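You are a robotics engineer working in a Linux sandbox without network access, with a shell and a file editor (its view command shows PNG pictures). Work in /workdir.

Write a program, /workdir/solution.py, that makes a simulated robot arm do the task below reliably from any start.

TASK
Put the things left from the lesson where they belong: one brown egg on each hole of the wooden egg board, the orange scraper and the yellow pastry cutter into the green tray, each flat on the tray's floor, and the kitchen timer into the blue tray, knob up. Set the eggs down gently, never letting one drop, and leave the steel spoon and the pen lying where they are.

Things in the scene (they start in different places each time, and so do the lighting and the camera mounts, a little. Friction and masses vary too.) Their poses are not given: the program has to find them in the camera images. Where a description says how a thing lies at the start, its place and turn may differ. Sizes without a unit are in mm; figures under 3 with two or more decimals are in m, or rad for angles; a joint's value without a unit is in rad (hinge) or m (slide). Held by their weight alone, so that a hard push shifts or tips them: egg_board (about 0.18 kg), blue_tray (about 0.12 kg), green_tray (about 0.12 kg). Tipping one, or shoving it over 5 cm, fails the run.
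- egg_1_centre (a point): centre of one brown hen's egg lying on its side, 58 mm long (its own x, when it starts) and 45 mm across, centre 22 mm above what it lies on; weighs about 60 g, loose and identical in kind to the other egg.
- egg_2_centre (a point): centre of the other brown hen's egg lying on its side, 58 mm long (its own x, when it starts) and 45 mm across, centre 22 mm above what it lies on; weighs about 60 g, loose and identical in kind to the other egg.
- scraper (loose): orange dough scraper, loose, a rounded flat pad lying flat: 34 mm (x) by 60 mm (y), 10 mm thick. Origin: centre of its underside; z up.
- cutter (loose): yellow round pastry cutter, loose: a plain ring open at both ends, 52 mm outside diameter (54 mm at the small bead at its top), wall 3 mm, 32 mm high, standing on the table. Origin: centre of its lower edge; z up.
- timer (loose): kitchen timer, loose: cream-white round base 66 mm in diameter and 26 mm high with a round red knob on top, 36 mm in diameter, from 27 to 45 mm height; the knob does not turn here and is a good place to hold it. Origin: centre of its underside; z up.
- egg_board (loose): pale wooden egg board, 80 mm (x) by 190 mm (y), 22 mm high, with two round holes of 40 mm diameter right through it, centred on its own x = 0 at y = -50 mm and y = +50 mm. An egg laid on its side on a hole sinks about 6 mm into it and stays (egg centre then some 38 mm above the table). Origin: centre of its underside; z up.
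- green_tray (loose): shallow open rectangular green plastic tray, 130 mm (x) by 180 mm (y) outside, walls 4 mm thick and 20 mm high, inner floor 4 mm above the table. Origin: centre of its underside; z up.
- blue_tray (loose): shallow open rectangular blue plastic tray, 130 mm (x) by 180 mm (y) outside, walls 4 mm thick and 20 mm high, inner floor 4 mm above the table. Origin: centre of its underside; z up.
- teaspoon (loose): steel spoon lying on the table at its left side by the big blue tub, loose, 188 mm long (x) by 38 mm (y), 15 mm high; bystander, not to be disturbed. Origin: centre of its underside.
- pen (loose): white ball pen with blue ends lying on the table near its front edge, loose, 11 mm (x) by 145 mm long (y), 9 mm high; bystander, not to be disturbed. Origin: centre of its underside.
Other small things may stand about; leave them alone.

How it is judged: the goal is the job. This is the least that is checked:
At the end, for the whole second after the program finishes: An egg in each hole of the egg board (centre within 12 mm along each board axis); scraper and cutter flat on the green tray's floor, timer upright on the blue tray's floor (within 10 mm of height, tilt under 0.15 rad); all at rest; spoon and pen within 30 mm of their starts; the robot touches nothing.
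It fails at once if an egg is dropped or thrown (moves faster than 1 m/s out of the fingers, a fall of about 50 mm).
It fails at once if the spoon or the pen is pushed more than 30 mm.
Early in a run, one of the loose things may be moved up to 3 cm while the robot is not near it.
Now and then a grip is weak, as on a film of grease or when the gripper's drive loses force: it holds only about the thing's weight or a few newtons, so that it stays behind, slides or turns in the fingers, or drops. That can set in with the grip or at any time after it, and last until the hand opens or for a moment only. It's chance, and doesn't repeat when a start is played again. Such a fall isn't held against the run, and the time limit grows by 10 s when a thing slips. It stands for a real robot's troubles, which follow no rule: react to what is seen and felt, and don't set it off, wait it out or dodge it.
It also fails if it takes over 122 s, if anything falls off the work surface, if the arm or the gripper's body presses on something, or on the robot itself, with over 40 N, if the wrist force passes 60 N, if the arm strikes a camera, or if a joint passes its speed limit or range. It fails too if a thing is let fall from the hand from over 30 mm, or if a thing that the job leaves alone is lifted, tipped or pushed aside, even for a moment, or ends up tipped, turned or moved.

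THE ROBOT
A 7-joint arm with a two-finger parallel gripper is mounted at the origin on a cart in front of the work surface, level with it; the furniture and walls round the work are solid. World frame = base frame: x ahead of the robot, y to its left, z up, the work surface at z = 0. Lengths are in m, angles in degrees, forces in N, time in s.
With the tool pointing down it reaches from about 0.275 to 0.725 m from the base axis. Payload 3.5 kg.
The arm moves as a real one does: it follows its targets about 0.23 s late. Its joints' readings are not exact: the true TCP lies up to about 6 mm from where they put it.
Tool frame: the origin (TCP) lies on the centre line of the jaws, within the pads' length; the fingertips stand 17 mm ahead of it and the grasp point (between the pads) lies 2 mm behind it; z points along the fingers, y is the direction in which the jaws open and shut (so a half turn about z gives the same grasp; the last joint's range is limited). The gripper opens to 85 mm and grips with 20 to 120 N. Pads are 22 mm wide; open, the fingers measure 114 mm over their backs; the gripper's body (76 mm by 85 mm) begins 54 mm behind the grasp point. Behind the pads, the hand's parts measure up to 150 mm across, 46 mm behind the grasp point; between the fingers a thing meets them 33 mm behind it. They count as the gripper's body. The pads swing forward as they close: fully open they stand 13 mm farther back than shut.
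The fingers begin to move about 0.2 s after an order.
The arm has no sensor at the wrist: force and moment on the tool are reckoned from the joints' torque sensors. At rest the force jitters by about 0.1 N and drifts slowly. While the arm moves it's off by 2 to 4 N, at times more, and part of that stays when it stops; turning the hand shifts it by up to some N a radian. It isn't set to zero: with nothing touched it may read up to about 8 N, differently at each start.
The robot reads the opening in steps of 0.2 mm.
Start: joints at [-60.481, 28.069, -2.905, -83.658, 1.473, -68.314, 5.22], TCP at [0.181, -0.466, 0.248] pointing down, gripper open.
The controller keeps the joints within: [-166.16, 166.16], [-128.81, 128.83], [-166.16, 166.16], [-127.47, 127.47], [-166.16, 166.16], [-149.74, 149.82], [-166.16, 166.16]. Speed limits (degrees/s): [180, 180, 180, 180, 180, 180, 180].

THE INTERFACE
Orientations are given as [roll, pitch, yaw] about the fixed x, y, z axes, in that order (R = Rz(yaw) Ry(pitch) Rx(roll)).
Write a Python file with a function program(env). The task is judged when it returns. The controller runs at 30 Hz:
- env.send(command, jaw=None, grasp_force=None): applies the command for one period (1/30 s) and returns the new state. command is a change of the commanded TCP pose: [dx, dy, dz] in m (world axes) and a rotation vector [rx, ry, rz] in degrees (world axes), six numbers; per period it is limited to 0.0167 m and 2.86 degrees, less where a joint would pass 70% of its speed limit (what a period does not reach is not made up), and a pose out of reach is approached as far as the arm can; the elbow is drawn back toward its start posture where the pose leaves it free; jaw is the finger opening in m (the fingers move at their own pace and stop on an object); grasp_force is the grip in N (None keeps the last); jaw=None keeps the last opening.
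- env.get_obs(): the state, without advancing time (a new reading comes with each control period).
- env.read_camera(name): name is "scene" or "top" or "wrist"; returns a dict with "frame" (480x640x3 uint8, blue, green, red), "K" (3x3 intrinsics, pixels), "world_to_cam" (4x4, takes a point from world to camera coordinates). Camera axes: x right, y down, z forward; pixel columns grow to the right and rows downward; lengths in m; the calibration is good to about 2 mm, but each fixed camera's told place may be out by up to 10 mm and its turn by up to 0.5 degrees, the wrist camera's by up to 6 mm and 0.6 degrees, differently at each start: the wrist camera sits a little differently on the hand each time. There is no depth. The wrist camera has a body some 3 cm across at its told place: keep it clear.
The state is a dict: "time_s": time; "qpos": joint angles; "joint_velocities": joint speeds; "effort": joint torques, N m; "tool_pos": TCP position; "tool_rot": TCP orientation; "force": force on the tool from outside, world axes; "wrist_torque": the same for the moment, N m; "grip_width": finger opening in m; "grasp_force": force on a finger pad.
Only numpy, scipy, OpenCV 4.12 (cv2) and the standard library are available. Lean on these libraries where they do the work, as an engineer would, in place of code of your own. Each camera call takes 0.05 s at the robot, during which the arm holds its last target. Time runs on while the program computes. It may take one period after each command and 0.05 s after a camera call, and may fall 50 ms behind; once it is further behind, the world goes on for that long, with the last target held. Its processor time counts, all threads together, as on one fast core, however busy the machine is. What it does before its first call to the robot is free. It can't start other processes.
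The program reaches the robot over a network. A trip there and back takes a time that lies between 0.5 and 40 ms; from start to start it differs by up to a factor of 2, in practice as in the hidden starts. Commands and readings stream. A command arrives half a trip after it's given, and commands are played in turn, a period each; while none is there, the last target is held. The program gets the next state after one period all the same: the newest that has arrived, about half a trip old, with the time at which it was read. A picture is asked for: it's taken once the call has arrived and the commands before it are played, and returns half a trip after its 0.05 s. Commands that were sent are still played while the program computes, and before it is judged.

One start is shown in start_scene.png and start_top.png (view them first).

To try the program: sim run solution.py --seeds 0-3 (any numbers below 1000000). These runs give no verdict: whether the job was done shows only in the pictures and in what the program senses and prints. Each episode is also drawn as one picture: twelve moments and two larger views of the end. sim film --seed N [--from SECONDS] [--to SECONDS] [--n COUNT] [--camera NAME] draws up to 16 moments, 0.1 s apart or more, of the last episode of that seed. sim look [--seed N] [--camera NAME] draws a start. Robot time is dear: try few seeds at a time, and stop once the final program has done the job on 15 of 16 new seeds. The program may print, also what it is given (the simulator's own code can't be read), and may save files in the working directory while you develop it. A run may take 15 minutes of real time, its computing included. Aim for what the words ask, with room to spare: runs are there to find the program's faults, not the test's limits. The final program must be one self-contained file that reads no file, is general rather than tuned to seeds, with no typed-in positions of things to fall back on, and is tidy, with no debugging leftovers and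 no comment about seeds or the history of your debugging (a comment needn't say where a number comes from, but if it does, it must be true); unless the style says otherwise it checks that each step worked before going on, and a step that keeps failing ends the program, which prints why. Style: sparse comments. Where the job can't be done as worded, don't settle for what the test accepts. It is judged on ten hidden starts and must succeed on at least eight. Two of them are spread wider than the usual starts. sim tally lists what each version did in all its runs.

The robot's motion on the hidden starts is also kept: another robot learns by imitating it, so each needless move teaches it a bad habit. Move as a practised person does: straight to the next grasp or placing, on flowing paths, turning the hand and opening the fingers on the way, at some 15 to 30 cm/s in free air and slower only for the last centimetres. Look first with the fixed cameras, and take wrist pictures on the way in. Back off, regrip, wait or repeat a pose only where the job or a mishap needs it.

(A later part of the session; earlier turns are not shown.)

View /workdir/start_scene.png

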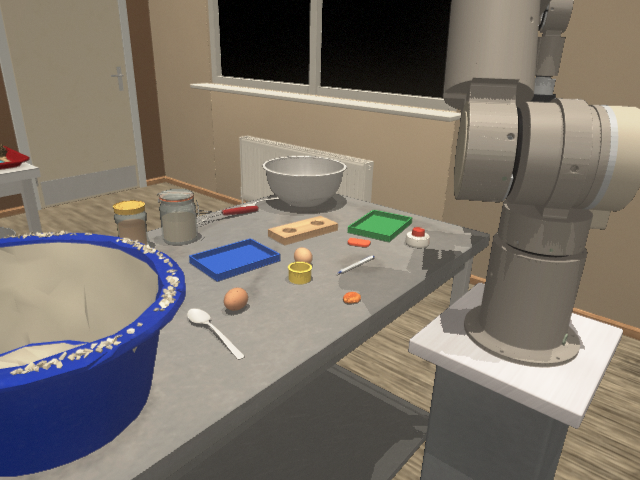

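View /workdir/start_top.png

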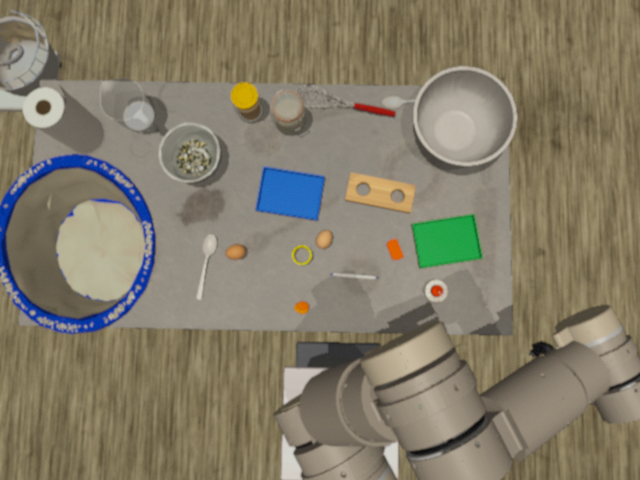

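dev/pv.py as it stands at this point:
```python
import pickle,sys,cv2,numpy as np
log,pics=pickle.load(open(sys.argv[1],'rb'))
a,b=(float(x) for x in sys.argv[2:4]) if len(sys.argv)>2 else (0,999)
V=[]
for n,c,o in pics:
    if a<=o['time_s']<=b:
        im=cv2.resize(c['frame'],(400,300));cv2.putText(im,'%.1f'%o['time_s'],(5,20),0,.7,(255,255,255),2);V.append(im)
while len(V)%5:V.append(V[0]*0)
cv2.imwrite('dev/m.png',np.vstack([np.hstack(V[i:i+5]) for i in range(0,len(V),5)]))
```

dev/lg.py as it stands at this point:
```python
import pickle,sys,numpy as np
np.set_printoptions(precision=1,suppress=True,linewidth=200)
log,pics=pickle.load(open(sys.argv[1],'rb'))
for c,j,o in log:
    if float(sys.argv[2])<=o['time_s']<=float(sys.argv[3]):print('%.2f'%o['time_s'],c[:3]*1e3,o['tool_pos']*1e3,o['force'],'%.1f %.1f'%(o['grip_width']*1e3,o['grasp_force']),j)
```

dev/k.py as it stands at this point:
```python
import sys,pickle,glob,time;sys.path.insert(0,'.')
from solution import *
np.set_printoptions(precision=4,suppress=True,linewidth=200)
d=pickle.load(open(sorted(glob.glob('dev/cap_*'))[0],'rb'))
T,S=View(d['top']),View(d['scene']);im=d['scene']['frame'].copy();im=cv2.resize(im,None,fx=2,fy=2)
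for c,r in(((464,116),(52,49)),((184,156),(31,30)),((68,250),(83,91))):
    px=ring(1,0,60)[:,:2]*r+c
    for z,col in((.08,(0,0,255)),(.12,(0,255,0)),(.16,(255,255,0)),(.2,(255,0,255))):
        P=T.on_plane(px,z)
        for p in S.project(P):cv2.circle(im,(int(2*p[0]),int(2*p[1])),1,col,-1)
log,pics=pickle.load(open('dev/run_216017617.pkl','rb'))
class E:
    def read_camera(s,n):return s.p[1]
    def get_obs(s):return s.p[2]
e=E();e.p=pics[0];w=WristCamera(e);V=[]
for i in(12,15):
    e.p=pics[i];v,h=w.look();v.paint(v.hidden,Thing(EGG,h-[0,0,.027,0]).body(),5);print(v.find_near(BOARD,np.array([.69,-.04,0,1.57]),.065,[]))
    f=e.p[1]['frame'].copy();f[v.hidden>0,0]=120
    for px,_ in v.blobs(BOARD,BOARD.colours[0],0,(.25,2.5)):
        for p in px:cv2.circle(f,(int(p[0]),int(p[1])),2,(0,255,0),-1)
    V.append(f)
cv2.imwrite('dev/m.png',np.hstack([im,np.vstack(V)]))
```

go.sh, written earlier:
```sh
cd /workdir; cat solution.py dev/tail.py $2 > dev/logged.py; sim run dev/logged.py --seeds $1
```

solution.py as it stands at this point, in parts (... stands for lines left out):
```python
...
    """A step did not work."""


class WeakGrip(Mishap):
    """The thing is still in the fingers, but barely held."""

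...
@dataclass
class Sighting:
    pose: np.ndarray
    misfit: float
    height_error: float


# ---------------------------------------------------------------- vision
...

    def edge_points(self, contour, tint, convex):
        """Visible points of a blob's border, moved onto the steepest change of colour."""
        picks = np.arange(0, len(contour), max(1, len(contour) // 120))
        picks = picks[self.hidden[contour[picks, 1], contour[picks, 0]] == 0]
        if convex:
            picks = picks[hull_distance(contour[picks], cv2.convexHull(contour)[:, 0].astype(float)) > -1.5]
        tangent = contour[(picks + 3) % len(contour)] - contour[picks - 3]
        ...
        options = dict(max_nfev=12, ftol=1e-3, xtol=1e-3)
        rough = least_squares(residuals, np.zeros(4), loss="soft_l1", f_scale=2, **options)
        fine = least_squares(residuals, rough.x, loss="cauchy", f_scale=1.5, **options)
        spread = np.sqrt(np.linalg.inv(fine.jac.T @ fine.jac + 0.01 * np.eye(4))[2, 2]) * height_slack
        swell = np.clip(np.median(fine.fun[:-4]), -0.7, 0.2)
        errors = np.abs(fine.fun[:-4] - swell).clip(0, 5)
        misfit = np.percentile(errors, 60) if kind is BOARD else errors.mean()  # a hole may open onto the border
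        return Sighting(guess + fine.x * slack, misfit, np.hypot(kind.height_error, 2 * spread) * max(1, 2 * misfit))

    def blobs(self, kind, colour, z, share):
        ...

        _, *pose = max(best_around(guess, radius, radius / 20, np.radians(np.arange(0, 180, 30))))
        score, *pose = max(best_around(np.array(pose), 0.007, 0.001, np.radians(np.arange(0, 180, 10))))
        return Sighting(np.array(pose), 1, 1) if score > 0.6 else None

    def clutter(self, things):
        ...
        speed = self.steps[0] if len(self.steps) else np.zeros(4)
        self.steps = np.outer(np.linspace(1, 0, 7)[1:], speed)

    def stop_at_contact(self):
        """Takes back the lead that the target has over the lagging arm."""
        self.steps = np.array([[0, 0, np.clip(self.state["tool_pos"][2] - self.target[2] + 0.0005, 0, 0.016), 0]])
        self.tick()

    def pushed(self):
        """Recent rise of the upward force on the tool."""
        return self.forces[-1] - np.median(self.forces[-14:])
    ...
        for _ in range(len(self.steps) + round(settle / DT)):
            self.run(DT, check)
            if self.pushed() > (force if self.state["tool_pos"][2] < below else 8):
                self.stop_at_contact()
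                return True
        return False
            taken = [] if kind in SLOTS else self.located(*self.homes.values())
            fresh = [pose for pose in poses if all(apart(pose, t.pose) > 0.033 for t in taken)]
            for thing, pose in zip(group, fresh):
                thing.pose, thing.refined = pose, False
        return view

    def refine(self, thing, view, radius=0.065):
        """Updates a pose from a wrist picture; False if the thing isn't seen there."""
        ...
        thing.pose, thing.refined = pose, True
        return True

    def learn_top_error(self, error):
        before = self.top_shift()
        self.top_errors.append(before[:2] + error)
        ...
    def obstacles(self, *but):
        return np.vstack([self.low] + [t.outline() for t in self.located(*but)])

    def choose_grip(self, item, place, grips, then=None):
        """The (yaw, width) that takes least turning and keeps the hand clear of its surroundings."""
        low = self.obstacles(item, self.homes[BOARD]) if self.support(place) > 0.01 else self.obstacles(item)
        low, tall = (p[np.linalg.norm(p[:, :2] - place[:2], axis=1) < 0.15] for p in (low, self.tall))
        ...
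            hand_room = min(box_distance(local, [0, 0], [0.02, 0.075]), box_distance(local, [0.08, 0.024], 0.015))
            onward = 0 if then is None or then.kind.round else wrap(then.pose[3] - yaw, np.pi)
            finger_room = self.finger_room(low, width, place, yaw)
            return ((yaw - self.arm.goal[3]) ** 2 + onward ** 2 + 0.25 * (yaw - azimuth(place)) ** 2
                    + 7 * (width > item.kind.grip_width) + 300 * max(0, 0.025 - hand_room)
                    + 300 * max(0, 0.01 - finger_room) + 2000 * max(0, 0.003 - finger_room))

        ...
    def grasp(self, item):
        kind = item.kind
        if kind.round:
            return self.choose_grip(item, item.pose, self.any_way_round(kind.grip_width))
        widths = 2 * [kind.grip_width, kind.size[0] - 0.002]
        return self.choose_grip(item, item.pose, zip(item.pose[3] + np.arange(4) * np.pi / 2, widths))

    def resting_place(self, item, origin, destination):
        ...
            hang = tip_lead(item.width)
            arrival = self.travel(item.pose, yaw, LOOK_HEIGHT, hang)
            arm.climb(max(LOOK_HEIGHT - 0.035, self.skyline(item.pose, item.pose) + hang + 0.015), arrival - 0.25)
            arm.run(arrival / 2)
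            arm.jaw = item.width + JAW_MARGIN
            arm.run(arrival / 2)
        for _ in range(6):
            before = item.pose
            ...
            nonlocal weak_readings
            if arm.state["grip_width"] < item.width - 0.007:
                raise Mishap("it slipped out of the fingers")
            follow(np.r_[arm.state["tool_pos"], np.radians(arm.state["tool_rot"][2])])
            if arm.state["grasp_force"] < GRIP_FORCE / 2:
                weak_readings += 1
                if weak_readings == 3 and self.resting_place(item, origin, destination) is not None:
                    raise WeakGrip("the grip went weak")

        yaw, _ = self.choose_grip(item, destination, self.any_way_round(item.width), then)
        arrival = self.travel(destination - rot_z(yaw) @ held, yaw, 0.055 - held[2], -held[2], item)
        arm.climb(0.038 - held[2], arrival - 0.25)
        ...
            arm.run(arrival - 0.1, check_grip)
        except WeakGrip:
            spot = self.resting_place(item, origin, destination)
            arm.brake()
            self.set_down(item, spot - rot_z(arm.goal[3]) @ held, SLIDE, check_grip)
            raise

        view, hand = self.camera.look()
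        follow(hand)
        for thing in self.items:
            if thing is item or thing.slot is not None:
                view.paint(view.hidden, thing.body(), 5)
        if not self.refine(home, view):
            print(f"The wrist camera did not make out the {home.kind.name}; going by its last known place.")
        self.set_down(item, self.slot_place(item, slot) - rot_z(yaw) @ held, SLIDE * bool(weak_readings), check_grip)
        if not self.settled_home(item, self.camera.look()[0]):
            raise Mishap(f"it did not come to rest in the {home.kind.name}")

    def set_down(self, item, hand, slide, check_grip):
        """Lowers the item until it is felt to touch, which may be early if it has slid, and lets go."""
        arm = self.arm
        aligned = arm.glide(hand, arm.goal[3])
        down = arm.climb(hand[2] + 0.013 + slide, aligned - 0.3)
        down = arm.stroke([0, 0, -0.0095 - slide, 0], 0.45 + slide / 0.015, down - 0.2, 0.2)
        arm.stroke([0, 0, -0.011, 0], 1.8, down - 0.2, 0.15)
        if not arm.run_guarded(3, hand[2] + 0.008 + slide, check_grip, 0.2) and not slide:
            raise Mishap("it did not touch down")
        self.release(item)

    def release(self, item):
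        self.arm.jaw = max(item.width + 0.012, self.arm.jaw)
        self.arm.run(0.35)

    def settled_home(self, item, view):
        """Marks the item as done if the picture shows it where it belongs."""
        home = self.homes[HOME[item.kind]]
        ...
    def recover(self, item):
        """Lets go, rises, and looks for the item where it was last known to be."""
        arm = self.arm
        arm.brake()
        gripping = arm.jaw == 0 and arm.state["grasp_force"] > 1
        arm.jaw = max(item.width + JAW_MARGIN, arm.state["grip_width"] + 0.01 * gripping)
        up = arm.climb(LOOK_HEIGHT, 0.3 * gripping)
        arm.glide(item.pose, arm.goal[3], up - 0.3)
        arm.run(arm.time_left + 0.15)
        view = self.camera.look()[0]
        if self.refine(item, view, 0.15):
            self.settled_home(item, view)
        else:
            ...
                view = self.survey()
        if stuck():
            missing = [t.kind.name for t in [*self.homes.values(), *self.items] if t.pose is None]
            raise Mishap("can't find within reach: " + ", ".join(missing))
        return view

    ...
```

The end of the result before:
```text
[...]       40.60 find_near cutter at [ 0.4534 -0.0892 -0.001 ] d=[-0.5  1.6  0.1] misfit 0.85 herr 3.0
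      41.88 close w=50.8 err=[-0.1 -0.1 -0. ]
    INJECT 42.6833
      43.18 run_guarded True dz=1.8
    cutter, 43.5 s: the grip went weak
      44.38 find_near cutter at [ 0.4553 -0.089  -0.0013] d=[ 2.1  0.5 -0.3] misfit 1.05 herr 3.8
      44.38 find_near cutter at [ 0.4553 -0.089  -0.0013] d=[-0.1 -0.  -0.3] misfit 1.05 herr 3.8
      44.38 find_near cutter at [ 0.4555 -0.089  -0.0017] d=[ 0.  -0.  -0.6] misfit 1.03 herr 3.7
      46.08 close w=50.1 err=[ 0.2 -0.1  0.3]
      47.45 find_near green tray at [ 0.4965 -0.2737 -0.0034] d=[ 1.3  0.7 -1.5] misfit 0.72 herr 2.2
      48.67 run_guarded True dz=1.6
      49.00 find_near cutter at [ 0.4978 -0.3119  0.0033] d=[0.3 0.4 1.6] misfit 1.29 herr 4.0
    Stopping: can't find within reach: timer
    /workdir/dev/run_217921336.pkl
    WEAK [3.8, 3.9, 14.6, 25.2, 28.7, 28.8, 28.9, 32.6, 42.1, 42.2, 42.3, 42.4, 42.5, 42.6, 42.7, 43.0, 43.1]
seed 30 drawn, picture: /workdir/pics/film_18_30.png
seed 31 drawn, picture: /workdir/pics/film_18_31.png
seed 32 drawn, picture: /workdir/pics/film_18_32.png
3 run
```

```bash
cd /workdir; python3 dev/pv.py dev/run_217881559.pkl 8 60; cp dev/m.png dev/m2.png; python3 dev/pv.py dev/run_217921336.pkl 0 17; cp dev/m.png dev/m3.png;  python3 dev/pv.py dev/run_217879992.pkl 22 32; python3 dev/lg.py dev/run_217879992.pkl 24.9 25.9 | awk 'NR%2==0'
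```

View /workdir/dev/m2.png

View /workdir/dev/m3.png

View /workdir/dev/m.png

```text
24.95 [3.7 5.3 0. ] [511.7 220.5  82.5] [ 1.  -8.6  4.4] 42.3 20.4 0.04733
25.02 [ 2.6  3.7 -0.6] [521.  234.5  82.7] [ 0.9 -8.1  4.9] 42.3 20.4 0.04733
25.08 [ 1.4  2.1 -1.8] [530.1 248.1  82.6] [ 1.3 -7.9  3. ] 42.3 20.4 0.04733
25.23 [ 0.7  1.  -2.7] [546.2 272.4  81.2] [ 1.1 -7.6  5.7] 47.3 0.0 0
25.30 [ 0.7  1.1 -3.1] [550.2 278.6  79.2] [ 1.3 -7.2  5.2] 47.3 0.0 0
25.37 [ 0.9  1.3 -2.6] [552.5 282.   77.4] [ 0.6 -7.3  7.5] 41.5 1.0 0
25.43 [ 0.  0. 16.] [554.7 284.6  75.8] [-0.3 -6.8  9.3] 31.5 1.5 0
25.50 [0. 0. 0.] [556.  286.3  72.3] [-12.3 -10.8  45.7] 24.2 26.8 0.055499999999999994
25.57 [0. 0. 0.] [558.9 287.4  71.9] [ -6.5 -10.7  40.7] 24.1 23.9 0.055499999999999994
25.63 [0. 0. 0.] [560.  288.2  73.1] [ -1.5 -11.3  24.2] 21.1 16.3 0.055499999999999994
25.70 [0. 0. 0.] [560.4 290.   74.3] [-3.7 -7.9 16.7] 21.6 5.7 0.055499999999999994
25.77 [0. 0. 0.] [559.2 291.5  73.9] [-2.1 -7.7 11.4] 31.4 3.2 0.055499999999999994
```

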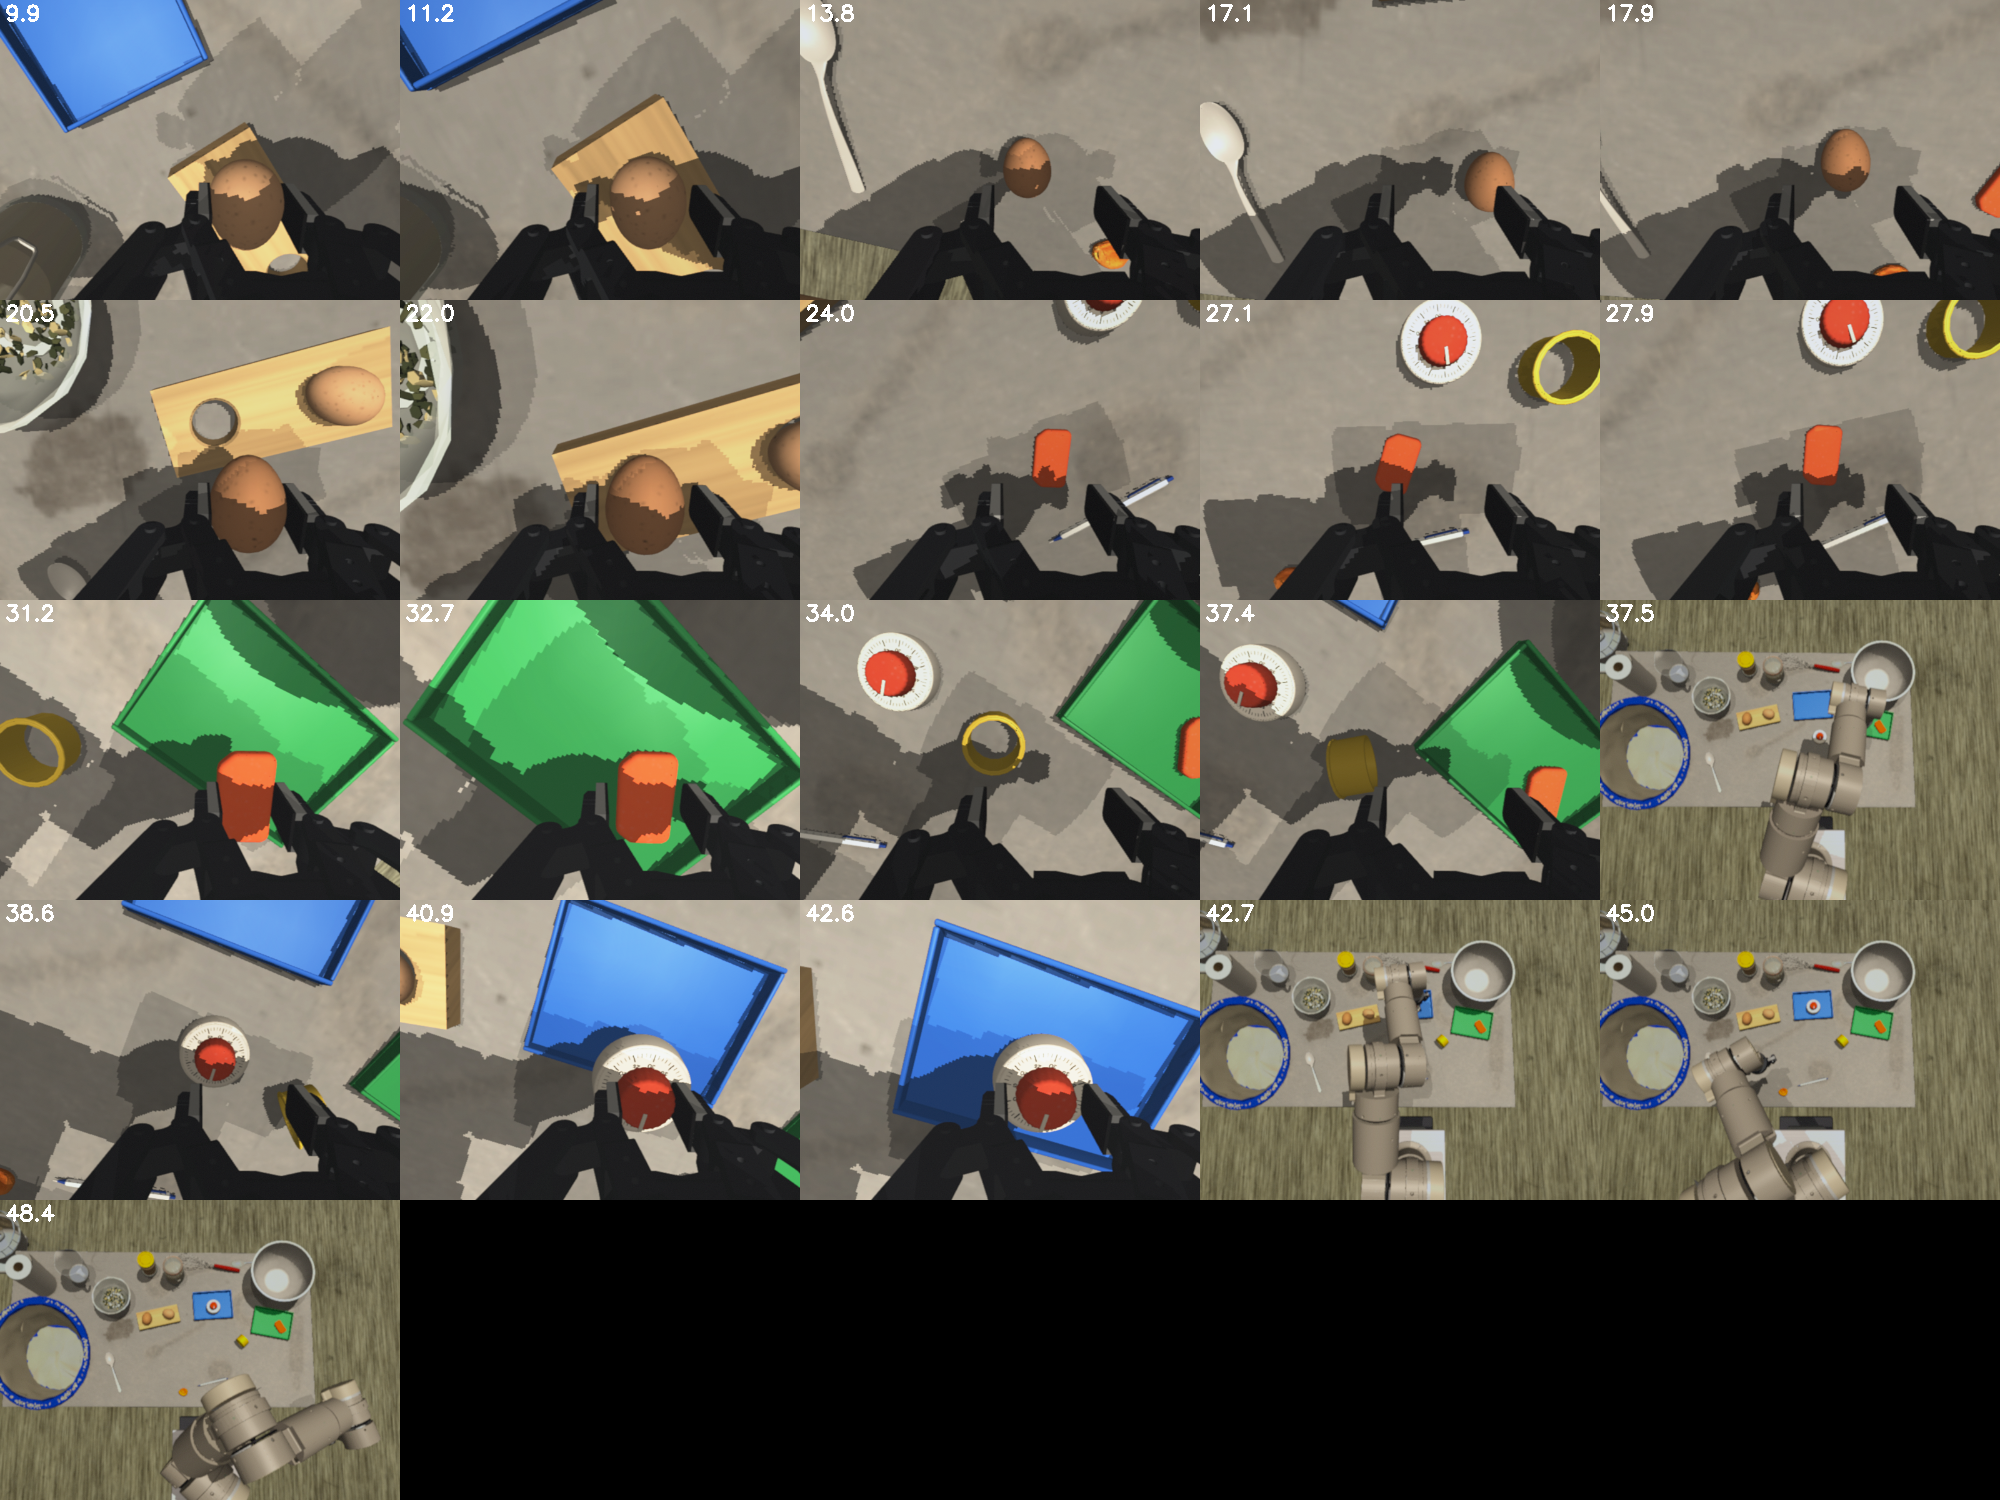

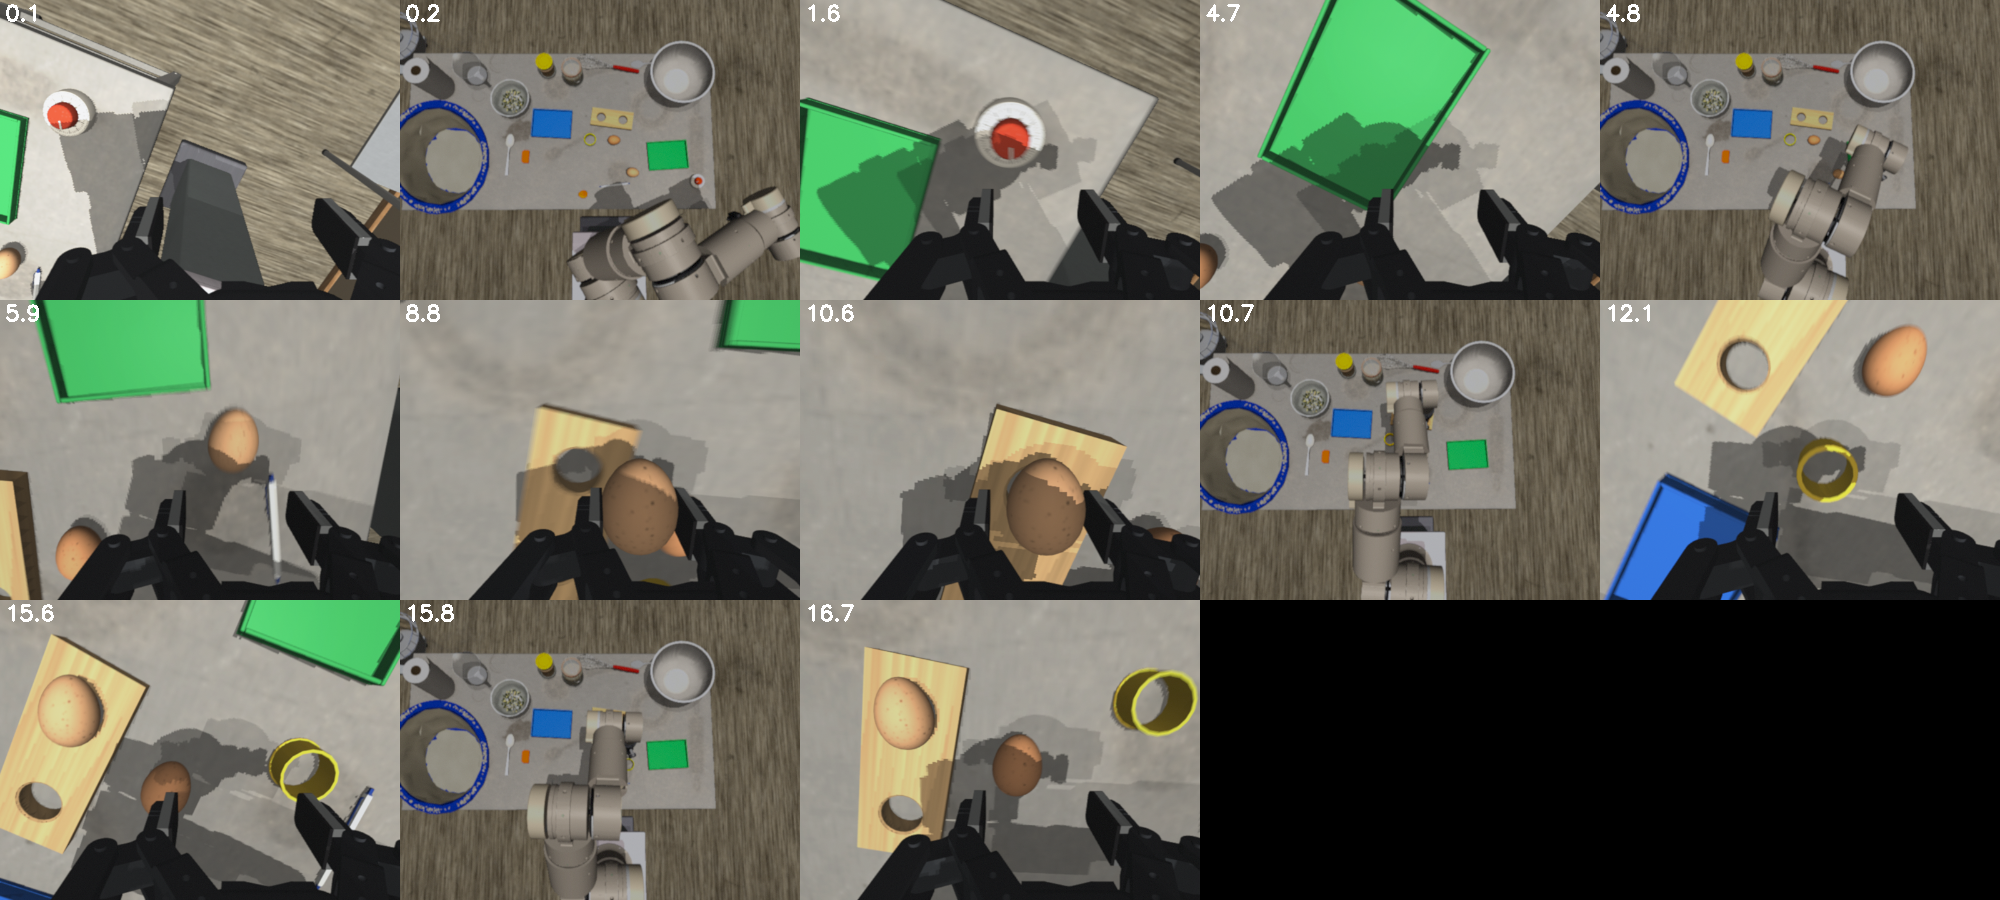

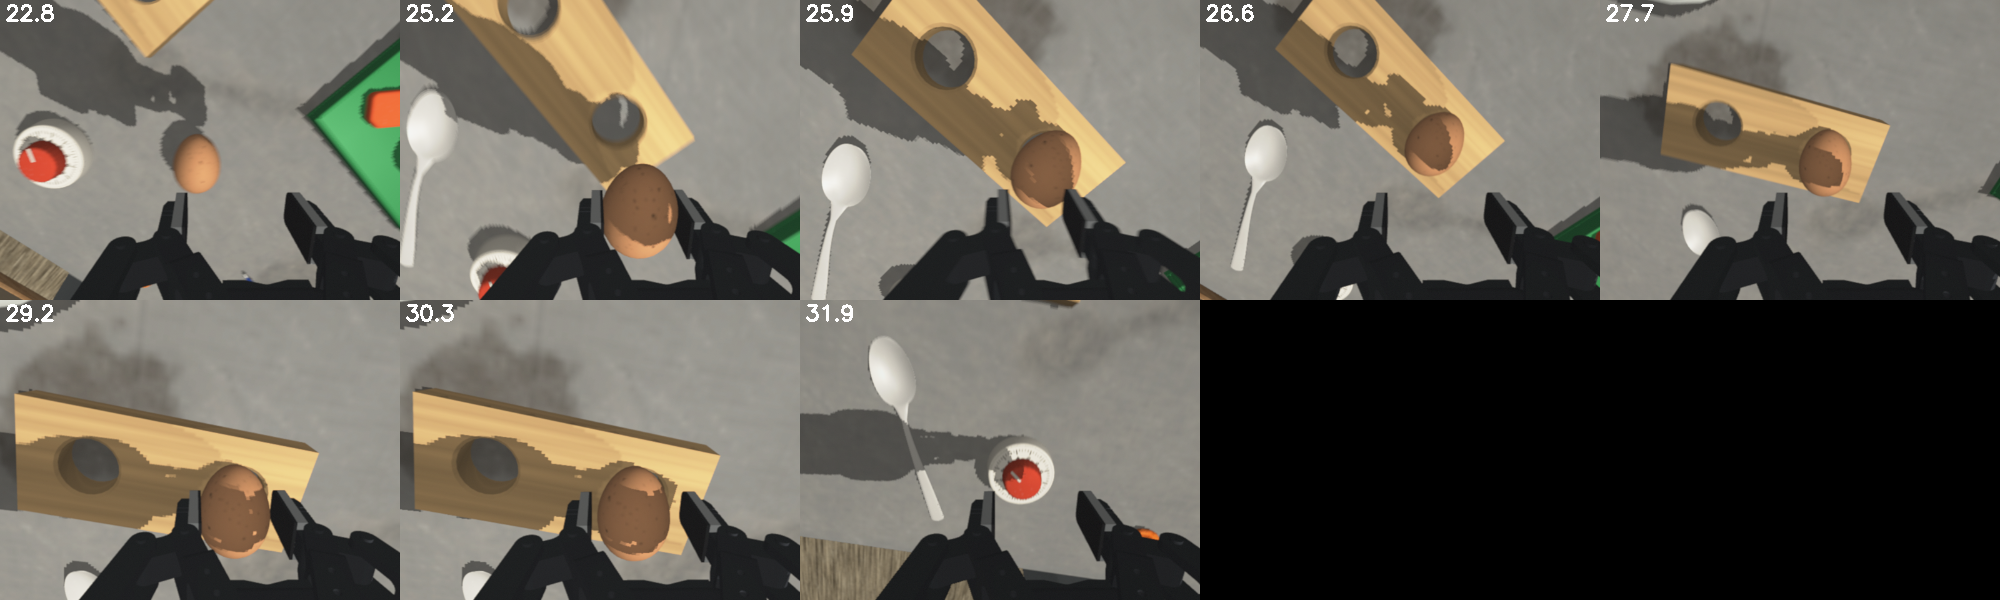

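```bash
cd /workdir; python3 - <<'E'
s=open('solution.py').read()
def R(a,b):
    global s
    assert a in s,a
    s=s.replace(a,b)
def B(a,b,new):
    global s
    i=s.index(a);j=s.index(b,i);s=s[:i]+new+s[j:]
B("        picks = np.arange(0, len(contour)","        if convex:","""        picks = np.flatnonzero(self.hidden[contour[:, 1], contour[:, 0]] == 0)
        picks = picks[::max(1, len(picks) // 100)]
""")
R("    misfit: float\n","    misfit: float\n    place_error: float\n")
B("        spread = np.sqrt","        swell =","""        information = fine.jac.T @ fine.jac + 0.01 * np.eye(4)
        spread = np.sqrt(np.linalg.inv(information)[2, 2]) * height_slack
        place_error = slack[0] / np.sqrt(np.linalg.eigvalsh(information[:2, :2])[0])
""")
R("        return Sighting(guess + fine.x * slack, misfit, np.hypot(kind.height_error, 2 * spread) * max(1, 2 * misfit))","        height_error = np.hypot(kind.height_error, 2 * spread) * max(1, 2 * misfit)\n        return Sighting(guess + fine.x * slack, misfit, place_error, height_error)")
R("Sighting(np.array(pose), 1, 1)","Sighting(np.array(pose), misfit=1, place_error=0.002, height_error=1)")
R("""sighting.misfit < 1.8 and apart(sighting.pose, guess) < radius \\
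                            and abs""","""sighting.misfit < 1.8 and sighting.place_error < 0.002 \\
                            and apart(sighting.pose, guess) < radius and abs""")
R('''grips, then=None):
        """The (yaw, width) that takes least turning and keeps the hand clear of its surroundings."""''','''grips, watch, then=None):
        """The (yaw, width) with least turning that keeps the hand clear and what it must watch in view."""''')
R("""            return ((yaw""","""            behind = (place[:3] - watch.pose[:3]) @ rot_z(yaw)[:, 0]
            return ((yaw""")
R("+ 7 * (width > item.kind.grip_width) + 300","+ 7 * (width > item.kind.grip_width) + 200 * max(0, behind - 0.025) + 300")
R("self.any_way_round(kind.grip_width))","self.any_way_round(kind.grip_width), item)");R("np.pi / 2, widths))","np.pi / 2, widths), item)");R("self.any_way_round(item.width), then)","self.any_way_round(item.width), home, then)")
B("    def stop_at_contact","    def pushed",'''    def stop_descent(self):
        """Takes back the lead that the target has over the lagging arm."""
        lead = max(0, self.state["tool_pos"][2] - self.target[2]) + 0.0005
        count = int(lead // 0.015) + 1
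        self.steps = np.tile([0, 0, lead / count, 0], (count, 1))
        self.run()

''')
R("self.stop_at_contact()","self.stop_descent()")
B("        view, hand = self.camera.look()\n","        self.set_down(item, self.slot_place",'''        for _ in range(3):
            view, hand = self.camera.look()
            follow(hand)
            if self.refine_home(item, view):
                break
            arm.climb(arm.target[2] + 0.04)
            arm.run(arm.time_left + 0.2, check_grip)
        else:
            arm.run(self.travel(origin, yaw, 0.055 - held[2], -held[2], item), check_grip)
            self.set_down(item, origin - rot_z(yaw) @ held, 0, check_grip)
            raise Mishap(f"the {home.kind.name} is not where it was seen")
''')
R("""            follow(np.r_[arm.state["tool_pos"], np.radians(arm.state["tool_rot"][2])])
            if arm.state["grasp_force"] < GRIP_FORCE / 2:
                weak_readings += 1
                if weak_readings == 3 and self.resting_place(item, origin, destination) is not None:
                    raise WeakGrip("the grip went weak")
""","""            if arm.state["grasp_force"] > 0.5:
                follow(np.r_[arm.state["tool_pos"], np.radians(arm.state["tool_rot"][2])])
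            weak_readings += arm.state["grasp_force"] < GRIP_FORCE / 2
""")
B("        try:\n            arm.run(arrival","        for _ in range(3):",'''        for _ in range(round((arrival - 0.05) / DT)):
            arm.run(DT, check_grip)
            spot = self.resting_place(item, origin, destination) if weak_readings == 3 else None
            if spot is not None:
                arm.brake()
                self.set_down(item, spot - rot_z(arm.goal[3]) @ held, SLIDE, check_grip)
                raise Mishap("the grip went weak")

''')
B("class WeakGrip","# ----","")
B("        aligned = arm.glide(hand, arm.goal[3])","        self.release(item)",'''        aligned = arm.glide(hand, arm.goal[3])
        down = arm.climb(hand[2] + 0.013 + slide, aligned - 0.3)
        for _ in range(2):
            gap = arm.goal[2] - hand[2]
            down = arm.stroke([0, 0, 0.0035 - gap, 0], 0.45 + max(0, gap - 0.013) / 0.015, down - 0.2, 0.2)
            arm.stroke([0, 0, -0.011, 0], 1.8, down - 0.2, 0.15)
            if not arm.run_guarded(3, hand[2] + 0.008 + slide, check_grip, 0.2) and not slide:
                raise Mishap("it did not touch down")
            slide, down = arm.state["tool_pos"][2] - hand[2], 0.6
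            if slide < 0.004:
                break
        check_grip()
''')
R('"""Lowers the item until it is felt to touch, which may be early if it has slid, and lets go."""','"""Lowers the item until it is felt to touch, and lets go. An early touch must be felt twice."""')
R("    def learn_top_error",'''    def refine_home(self, item, view):
        hand_only = view.hidden.copy()
        for thing in self.items:
            if thing is item or thing.slot is not None:
                view.paint(view.hidden, thing.body(), 5)
        seen = self.refine(self.homes[HOME[item.kind]], view)
        view.hidden = hand_only
        return seen

    def learn_top_error''')
R("""        arm.brake()
        gripping""","""        gripping""")
R("        up = arm.climb(LOOK_HEIGHT, 0.3 * gripping)","""        if arm.target[2] < arm.state["tool_pos"][2] - 0.003:
            arm.stop_descent()
        arm.brake()
        up = arm.climb(LOOK_HEIGHT, 0.3 * gripping)""")
R("        if self.refine(item, view, 0.15):","        self.refine_home(item, view)\n        if self.refine(item, view, 0.15):")
R("""                thing.pose, thing.refined = pose, False
""","""                thing.pose, thing.refined = pose, False
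                self.low = self.low[np.linalg.norm(self.low[:, :2] - pose[:2], axis=1) > 0.04]
""")
R("can't find within reach: ","not seen upright and within reach: ")
open('solution.py','w').write(s)
E
cat > dev/k.py <<'E'
import sys,pickle,glob,time;sys.path.insert(0,'.')
from solution import *
np.set_printoptions(precision=4,suppress=True,linewidth=200)
class E:
    def read_camera(s,n):return s.p[1]
    def get_obs(s):return s.p[2]
n=0
for f in glob.glob('dev/run_*'):
    log,pics=pickle.load(open(f,'rb'));e=E();e.p=pics[0];w=WristCamera(e)
    for p in pics[2:]:
        if p[0]!='wrist':continue
        e.p=p;v,h=w.look();g=np.array([.32,.11,0,0]);u=v.project(g[None,:3])[0].astype(int)
        if 20<u[0]<620 and 20<u[1]<460 and not v.hidden[u[1],u[0]]:
            n+=1
            for k in(EGG,SCRAPER,TIMER,CUTTER):
                s=v.find_near(k,g,.04,[])
                if s:print(f,p[2]['time_s'],k.name,s)
            s=v.find_egg_by_edges(g,.03,lambda p:np.zeros(len(p)),[])
            if s:print('edge',s)
        if '217881559' in f and 9.8<p[2]['time_s']<10:
            v.paint(v.hidden,Thing(EGG,h-[0,0,.027,0]).body(),5);print(v.find_near(BOARD,np.array([.66,.23,0,1.7]),.065,[]))
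print(n)
E
python3 dev/k.py; python3 dev/off.py 2>&1| grep '!!!'; sh dev/go.sh 46-46 | grep -v 'guarded False';  sh dev/go.sh 31-32 | grep -v 'guarded False'
```

View /workdir/dev/m.png

```text
Sighting(pose=array([0.6593, 0.2254, 0.0013, 1.7609]), misfit=np.float64(0.11943879984516456), place_error=np.float64(8.755432910128956e-05), height_error=np.float64(0.0015114127702489954))
9
46  egg[0.13, 0.14] scrap[]!!! cutte[0.2] timer[0.19] egg b[0.11] green[0.15] blue [0.15] 0.07
seed 46: ran (43.21 s, 0.07 s of it while the program computed)
  peaks (forces smoothed over 0.04 s; joint_speed as a share of its limit): {'wrist_N': 20.23, 'joint_speed': 0.26}
  printed:
      2.10 find_near egg at [ 0.4786 -0.2221 -0.0089] d=[-1.1  3.3 -8.9] misfit 0.47 herr 20.0
      3.45 close w=41.7 err=[-1.2 -1.2  1. ]
      4.58 find_near egg board at [ 0.5561 -0.0612  0.0006] d=[1.5 1.  1. ] misfit 0.12 herr 1.3
      6.10 run_guarded True dz=-0.6
      7.67 find_near cutter at [ 0.452  -0.0748 -0.0006] d=[ 1.1  2.4 -1.1] misfit 0.45 herr 1.7
      8.92 close w=51.8 err=[-1.9 -0.8  0.6]
    cutter, 12.8 s: the grip went weak
      13.72 find_near green tray NONE
      13.72 find_near cutter at [ 0.4526 -0.0757  0.0002] d=[ 1.8 -0.1  0.2] misfit 0.40 herr 1.7
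      13.72 find_near cutter at [ 0.4526 -0.0757  0.0002] d=[ 0.1 -0.   0.2] misfit 0.40 herr 1.7
      13.72 find_near cutter at [ 0.4526 -0.0757  0.0003] d=[ 0.1 -0.   0.2] misfit 0.39 herr 1.7
      15.28 close w=50.1 err=[-0.3 -0.5  0.9]
      17.15 find_near green tray at [ 0.5799  0.2251 -0.0013] d=[ 2.   4.4 -1.3] misfit 0.44 herr 1.3
      18.40 run_guarded True dz=1.6
      18.73 find_near cutter at [0.5796 0.2632 0.0036] d=[-0.2  0.6  0.5] misfit 0.57 herr 1.8
      19.94 find_near timer at [0.4474 0.3364 0.003 ] d=[2.1 5.6 3.7] misfit 0.31 herr 8.1
      21.12 close w=33.0 err=[-0.9 -0.6  0.2]
      23.99 find_near blue tray at [ 0.6257 -0.2667 -0.0012] d=[-5.6 14.2 -1.2] misfit 0.20 herr 1.3
      25.18 run_guarded True dz=0.5
      25.51 find_near timer at [ 0.6137 -0.2674  0.0063] d=[0.8 0.7 3. ] misfit 0.60 herr 9.6
      27.19 find_near scraper at [ 0.3129 -0.3    -0.0028] d=[-4.  -1.5 -2.5] misfit 0.58 herr 3.8
      28.51 close w=32.7 err=[-0.8  0.2 -1.8]
    scraper, 29.0 s: it slipped out of the fingers
      29.77 find_near green tray NONE
      29.77 find_near scraper at [ 0.3121 -0.2979  0.    ] d=[0.4 0.4 0.7] misfit 0.53 herr 3.4
      29.77 find_near scraper at [ 0.3121 -0.2979  0.    ] d=[0.2 0.1 0.7] misfit 0.53 herr 3.4
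      29.77 find_near scraper at [ 0.3121 -0.2979 -0.0001] d=[0.2 0.1 0.5] misfit 0.54 herr 3.5
      31.37 close w=32.7 err=[-0.1 -0.1 -1.1]
      33.97 find_near green tray at [ 0.5804  0.2259 -0.0005] d=[0.3 0.9 0.3] misfit 0.61 herr 1.5
      35.12 run_guarded True dz=0.9
      35.45 find_near scraper at [0.58   0.1902 0.0054] d=[0.4 1.9 2.1] misfit 0.84 herr 5.1
      36.73 find_near egg at [ 0.435   0.1907 -0.0038] d=[ 1.   4.6 -3.2] misfit 0.64 herr 25.6
      37.98 close w=42.5 err=[-0.2  0.1 -0.7]
      39.45 find_near egg board at [ 0.5548 -0.0592 -0.0004] d=[-1.3  2.  -0.1] misfit 0.07 herr 1.4
      40.56 run_guarded True dz=0.6
    Everything is put away.
    /workdir/dev/run_218955905.pkl
    WEAK [9.1, 9.2, 9.3, 9.4, 9.5, 9.6, 9.7, 9.8, 9.9, 10.0, 10.1, 10.2, 10.3, 10.4, 10.5, 10.6, 10.7, 10.8, 10.9, 11.0, 11.1, 11.2, 11.3, 11.4, 11.5, 11.6, 11.7, 11.8, 11.9, 12.0, 12.1, 12.2, 12.3, 12.4, 28.8, 28.9]
seed 46 drawn, picture: /workdir/pics/film_19_46.png
1 run
seed 31: ran (34.08 s, 0.12 s of it while the program computed)
  peaks (forces smoothed over 0.04 s; joint_speed as a share of its limit): {'wrist_N': 14.29, 'joint_speed': 0.51}
  printed:
      1.75 find_near egg at [ 0.4456 -0.3652 -0.0065] d=[-9.6 -4.9 -6.5] misfit 0.62 herr 24.9
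      3.11 close w=41.7 err=[-0.5 -0.8  0.4]
      5.84 find_near egg board at [0.6593 0.2256 0.0012] d=[-4.5 -3.5  1.3] misfit 0.13 herr 1.4
      7.27 run_guarded True dz=-0.7
      10.22 find_near egg at [ 0.399   0.2372 -0.0051] d=[ 0.7  1.8 -5.9] misfit 0.63 herr 25.4
      11.53 close w=42.5 err=[-0.1 -0.  -1.7]
      12.99 find_near egg board at [ 0.6588  0.225  -0.0012] d=[-0.5 -0.6 -2.3] misfit 0.09 herr 1.4
      13.86 run_guarded True dz=6.3
      13.93 run_guarded True dz=-1.6
      16.22 find_near scraper at [ 0.4431  0.0222 -0.0014] d=[ 0.8 -0.7 -1.3] misfit 0.56 herr 3.7
      17.57 close w=32.7 err=[-0.5 -0.8 -1.4]
      19.57 find_near green tray at [ 0.6368 -0.2969 -0.0007] d=[-2.6 -2.2 -0.3] misfit 0.43 herr 1.2
      20.67 run_guarded True dz=1.3
      21.00 find_near scraper at [ 0.6178 -0.3321  0.0065] d=[1.3 0.6 3.2] misfit 0.49 herr 3.0
      22.30 find_near cutter at [ 0.5475 -0.1507  0.0001] d=[10.6 15.7  0.3] misfit 0.64 herr 2.3
      23.60 close w=51.6 err=[-1.4 -1.4 -0.6]
      24.80 find_near green tray at [ 0.637  -0.2968 -0.0009] d=[ 0.2  0.1 -0.7] misfit 0.20 herr 1.4
      26.02 run_guarded True dz=0.8
      26.36 find_near cutter at [ 0.6317 -0.2587  0.0035] d=[ 0.1 -0.7 -0.1] misfit 0.59 herr 1.8
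      27.78 find_near timer at [ 0.571  -0.0522  0.0027] d=[-0.5  0.1  3. ] misfit 0.32 herr 8.1
      29.01 close w=33.0 err=[-1.1 -1.1 -0.6]
      30.14 find_near blue tray at [ 0.7215 -0.0224 -0.0006] d=[-0.9 -1.7 -0.4] misfit 0.30 herr 1.2
      31.44 run_guarded True dz=0.6
      31.77 find_near timer at [ 0.7098 -0.024   0.0062] d=[1.5 0.4 2.5] misfit 0.59 herr 9.6
    Everything is put away.
    /workdir/dev/run_219011521.pkl
seed 32: ran (33.81 s, 0.14 s of it while the program computed)
  peaks (forces smoothed over 0.04 s; joint_speed as a share of its limit): {'wrist_N': 32.46, 'joint_speed': 0.42}
  printed:
      1.49 find_near timer at [ 0.3746 -0.3987 -0.0091] d=[  1.4 -18.3  -9.1] misfit 0.79 herr 13.1
      2.71 close w=32.7 err=[-0.3 -0.7  1.8]
      5.88 find_near blue tray at [ 0.644   0.2584 -0.0009] d=[ 3.1 -8.2 -0.3] misfit 0.53 herr 1.4
      7.06 run_guarded True dz=0.6
      7.39 find_near timer at [0.6318 0.2586 0.0058] d=[ 1.  -0.4  2.7] misfit 0.58 herr 9.4
      8.68 find_near scraper at [ 0.4902  0.3761 -0.0016] d=[-0.5  0.1 -0.8] misfit 0.51 herr 3.3
      9.99 close w=32.7 err=[-1.3 -0.3 -1.2]
      12.72 find_near green tray at [ 0.4931 -0.276  -0.0043] d=[-0.5 -8.5 -3.5] misfit 0.26 herr 1.8
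      13.74 run_guarded True dz=1.9
      14.07 find_near scraper at [ 0.494  -0.2397  0.0054] d=[ 4.3 -1.3  4.5] misfit 0.56 herr 3.4
      15.49 find_near egg at [ 0.4073 -0.1399 -0.0091] d=[ -8.5 -31.6  -7.3] misfit 0.69 herr 27.5
      16.88 close w=41.8 err=[-1.6 -0.1 -1.8]
      18.41 find_near egg board at [ 0.6698  0.0019 -0.0075] d=[ 6.  20.5 -6.1] misfit 1.43 herr 3.9
      19.23 run_guarded True dz=8.2
      19.29 run_guarded True dz=-0.3
      20.71 find_near egg at [ 0.5605 -0.0292 -0.0083] d=[-2.  -3.6 -6. ] misfit 1.07 herr 42.8
      22.02 close w=42.5 err=[-1.9 -0.2 -0.7]
      23.89 find_near egg board at [ 0.6623 -0.0194 -0.0012] d=[ -6.4 -21.4   0.9] misfit 0.38 herr 1.4
      25.11 run_guarded True dz=0.2
      26.66 find_near cutter at [ 0.5645  0.0819 -0.0008] d=[-1.1  0.   0.9] misfit 0.60 herr 2.1
      27.91 close w=52.0 err=[-0.9 -0.1 -0.6]
      29.98 find_near green tray at [ 0.4941 -0.277  -0.0022] d=[ 0.7 -1.7  0.2] misfit 0.36 herr 1.2
      31.09 run_guarded True dz=1.0
      31.43 find_near cutter at [ 0.4962 -0.3146  0.0036] d=[1.6 0.8 1.9] misfit 0.47 herr 1.5
    Everything is put away.
    /workdir/dev/run_219004124.pkl
seed 31 drawn, picture: /workdir/pics/film_21_31.png
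seed 32 drawn, picture: /workdir/pics/film_21_32.png
2 run
```

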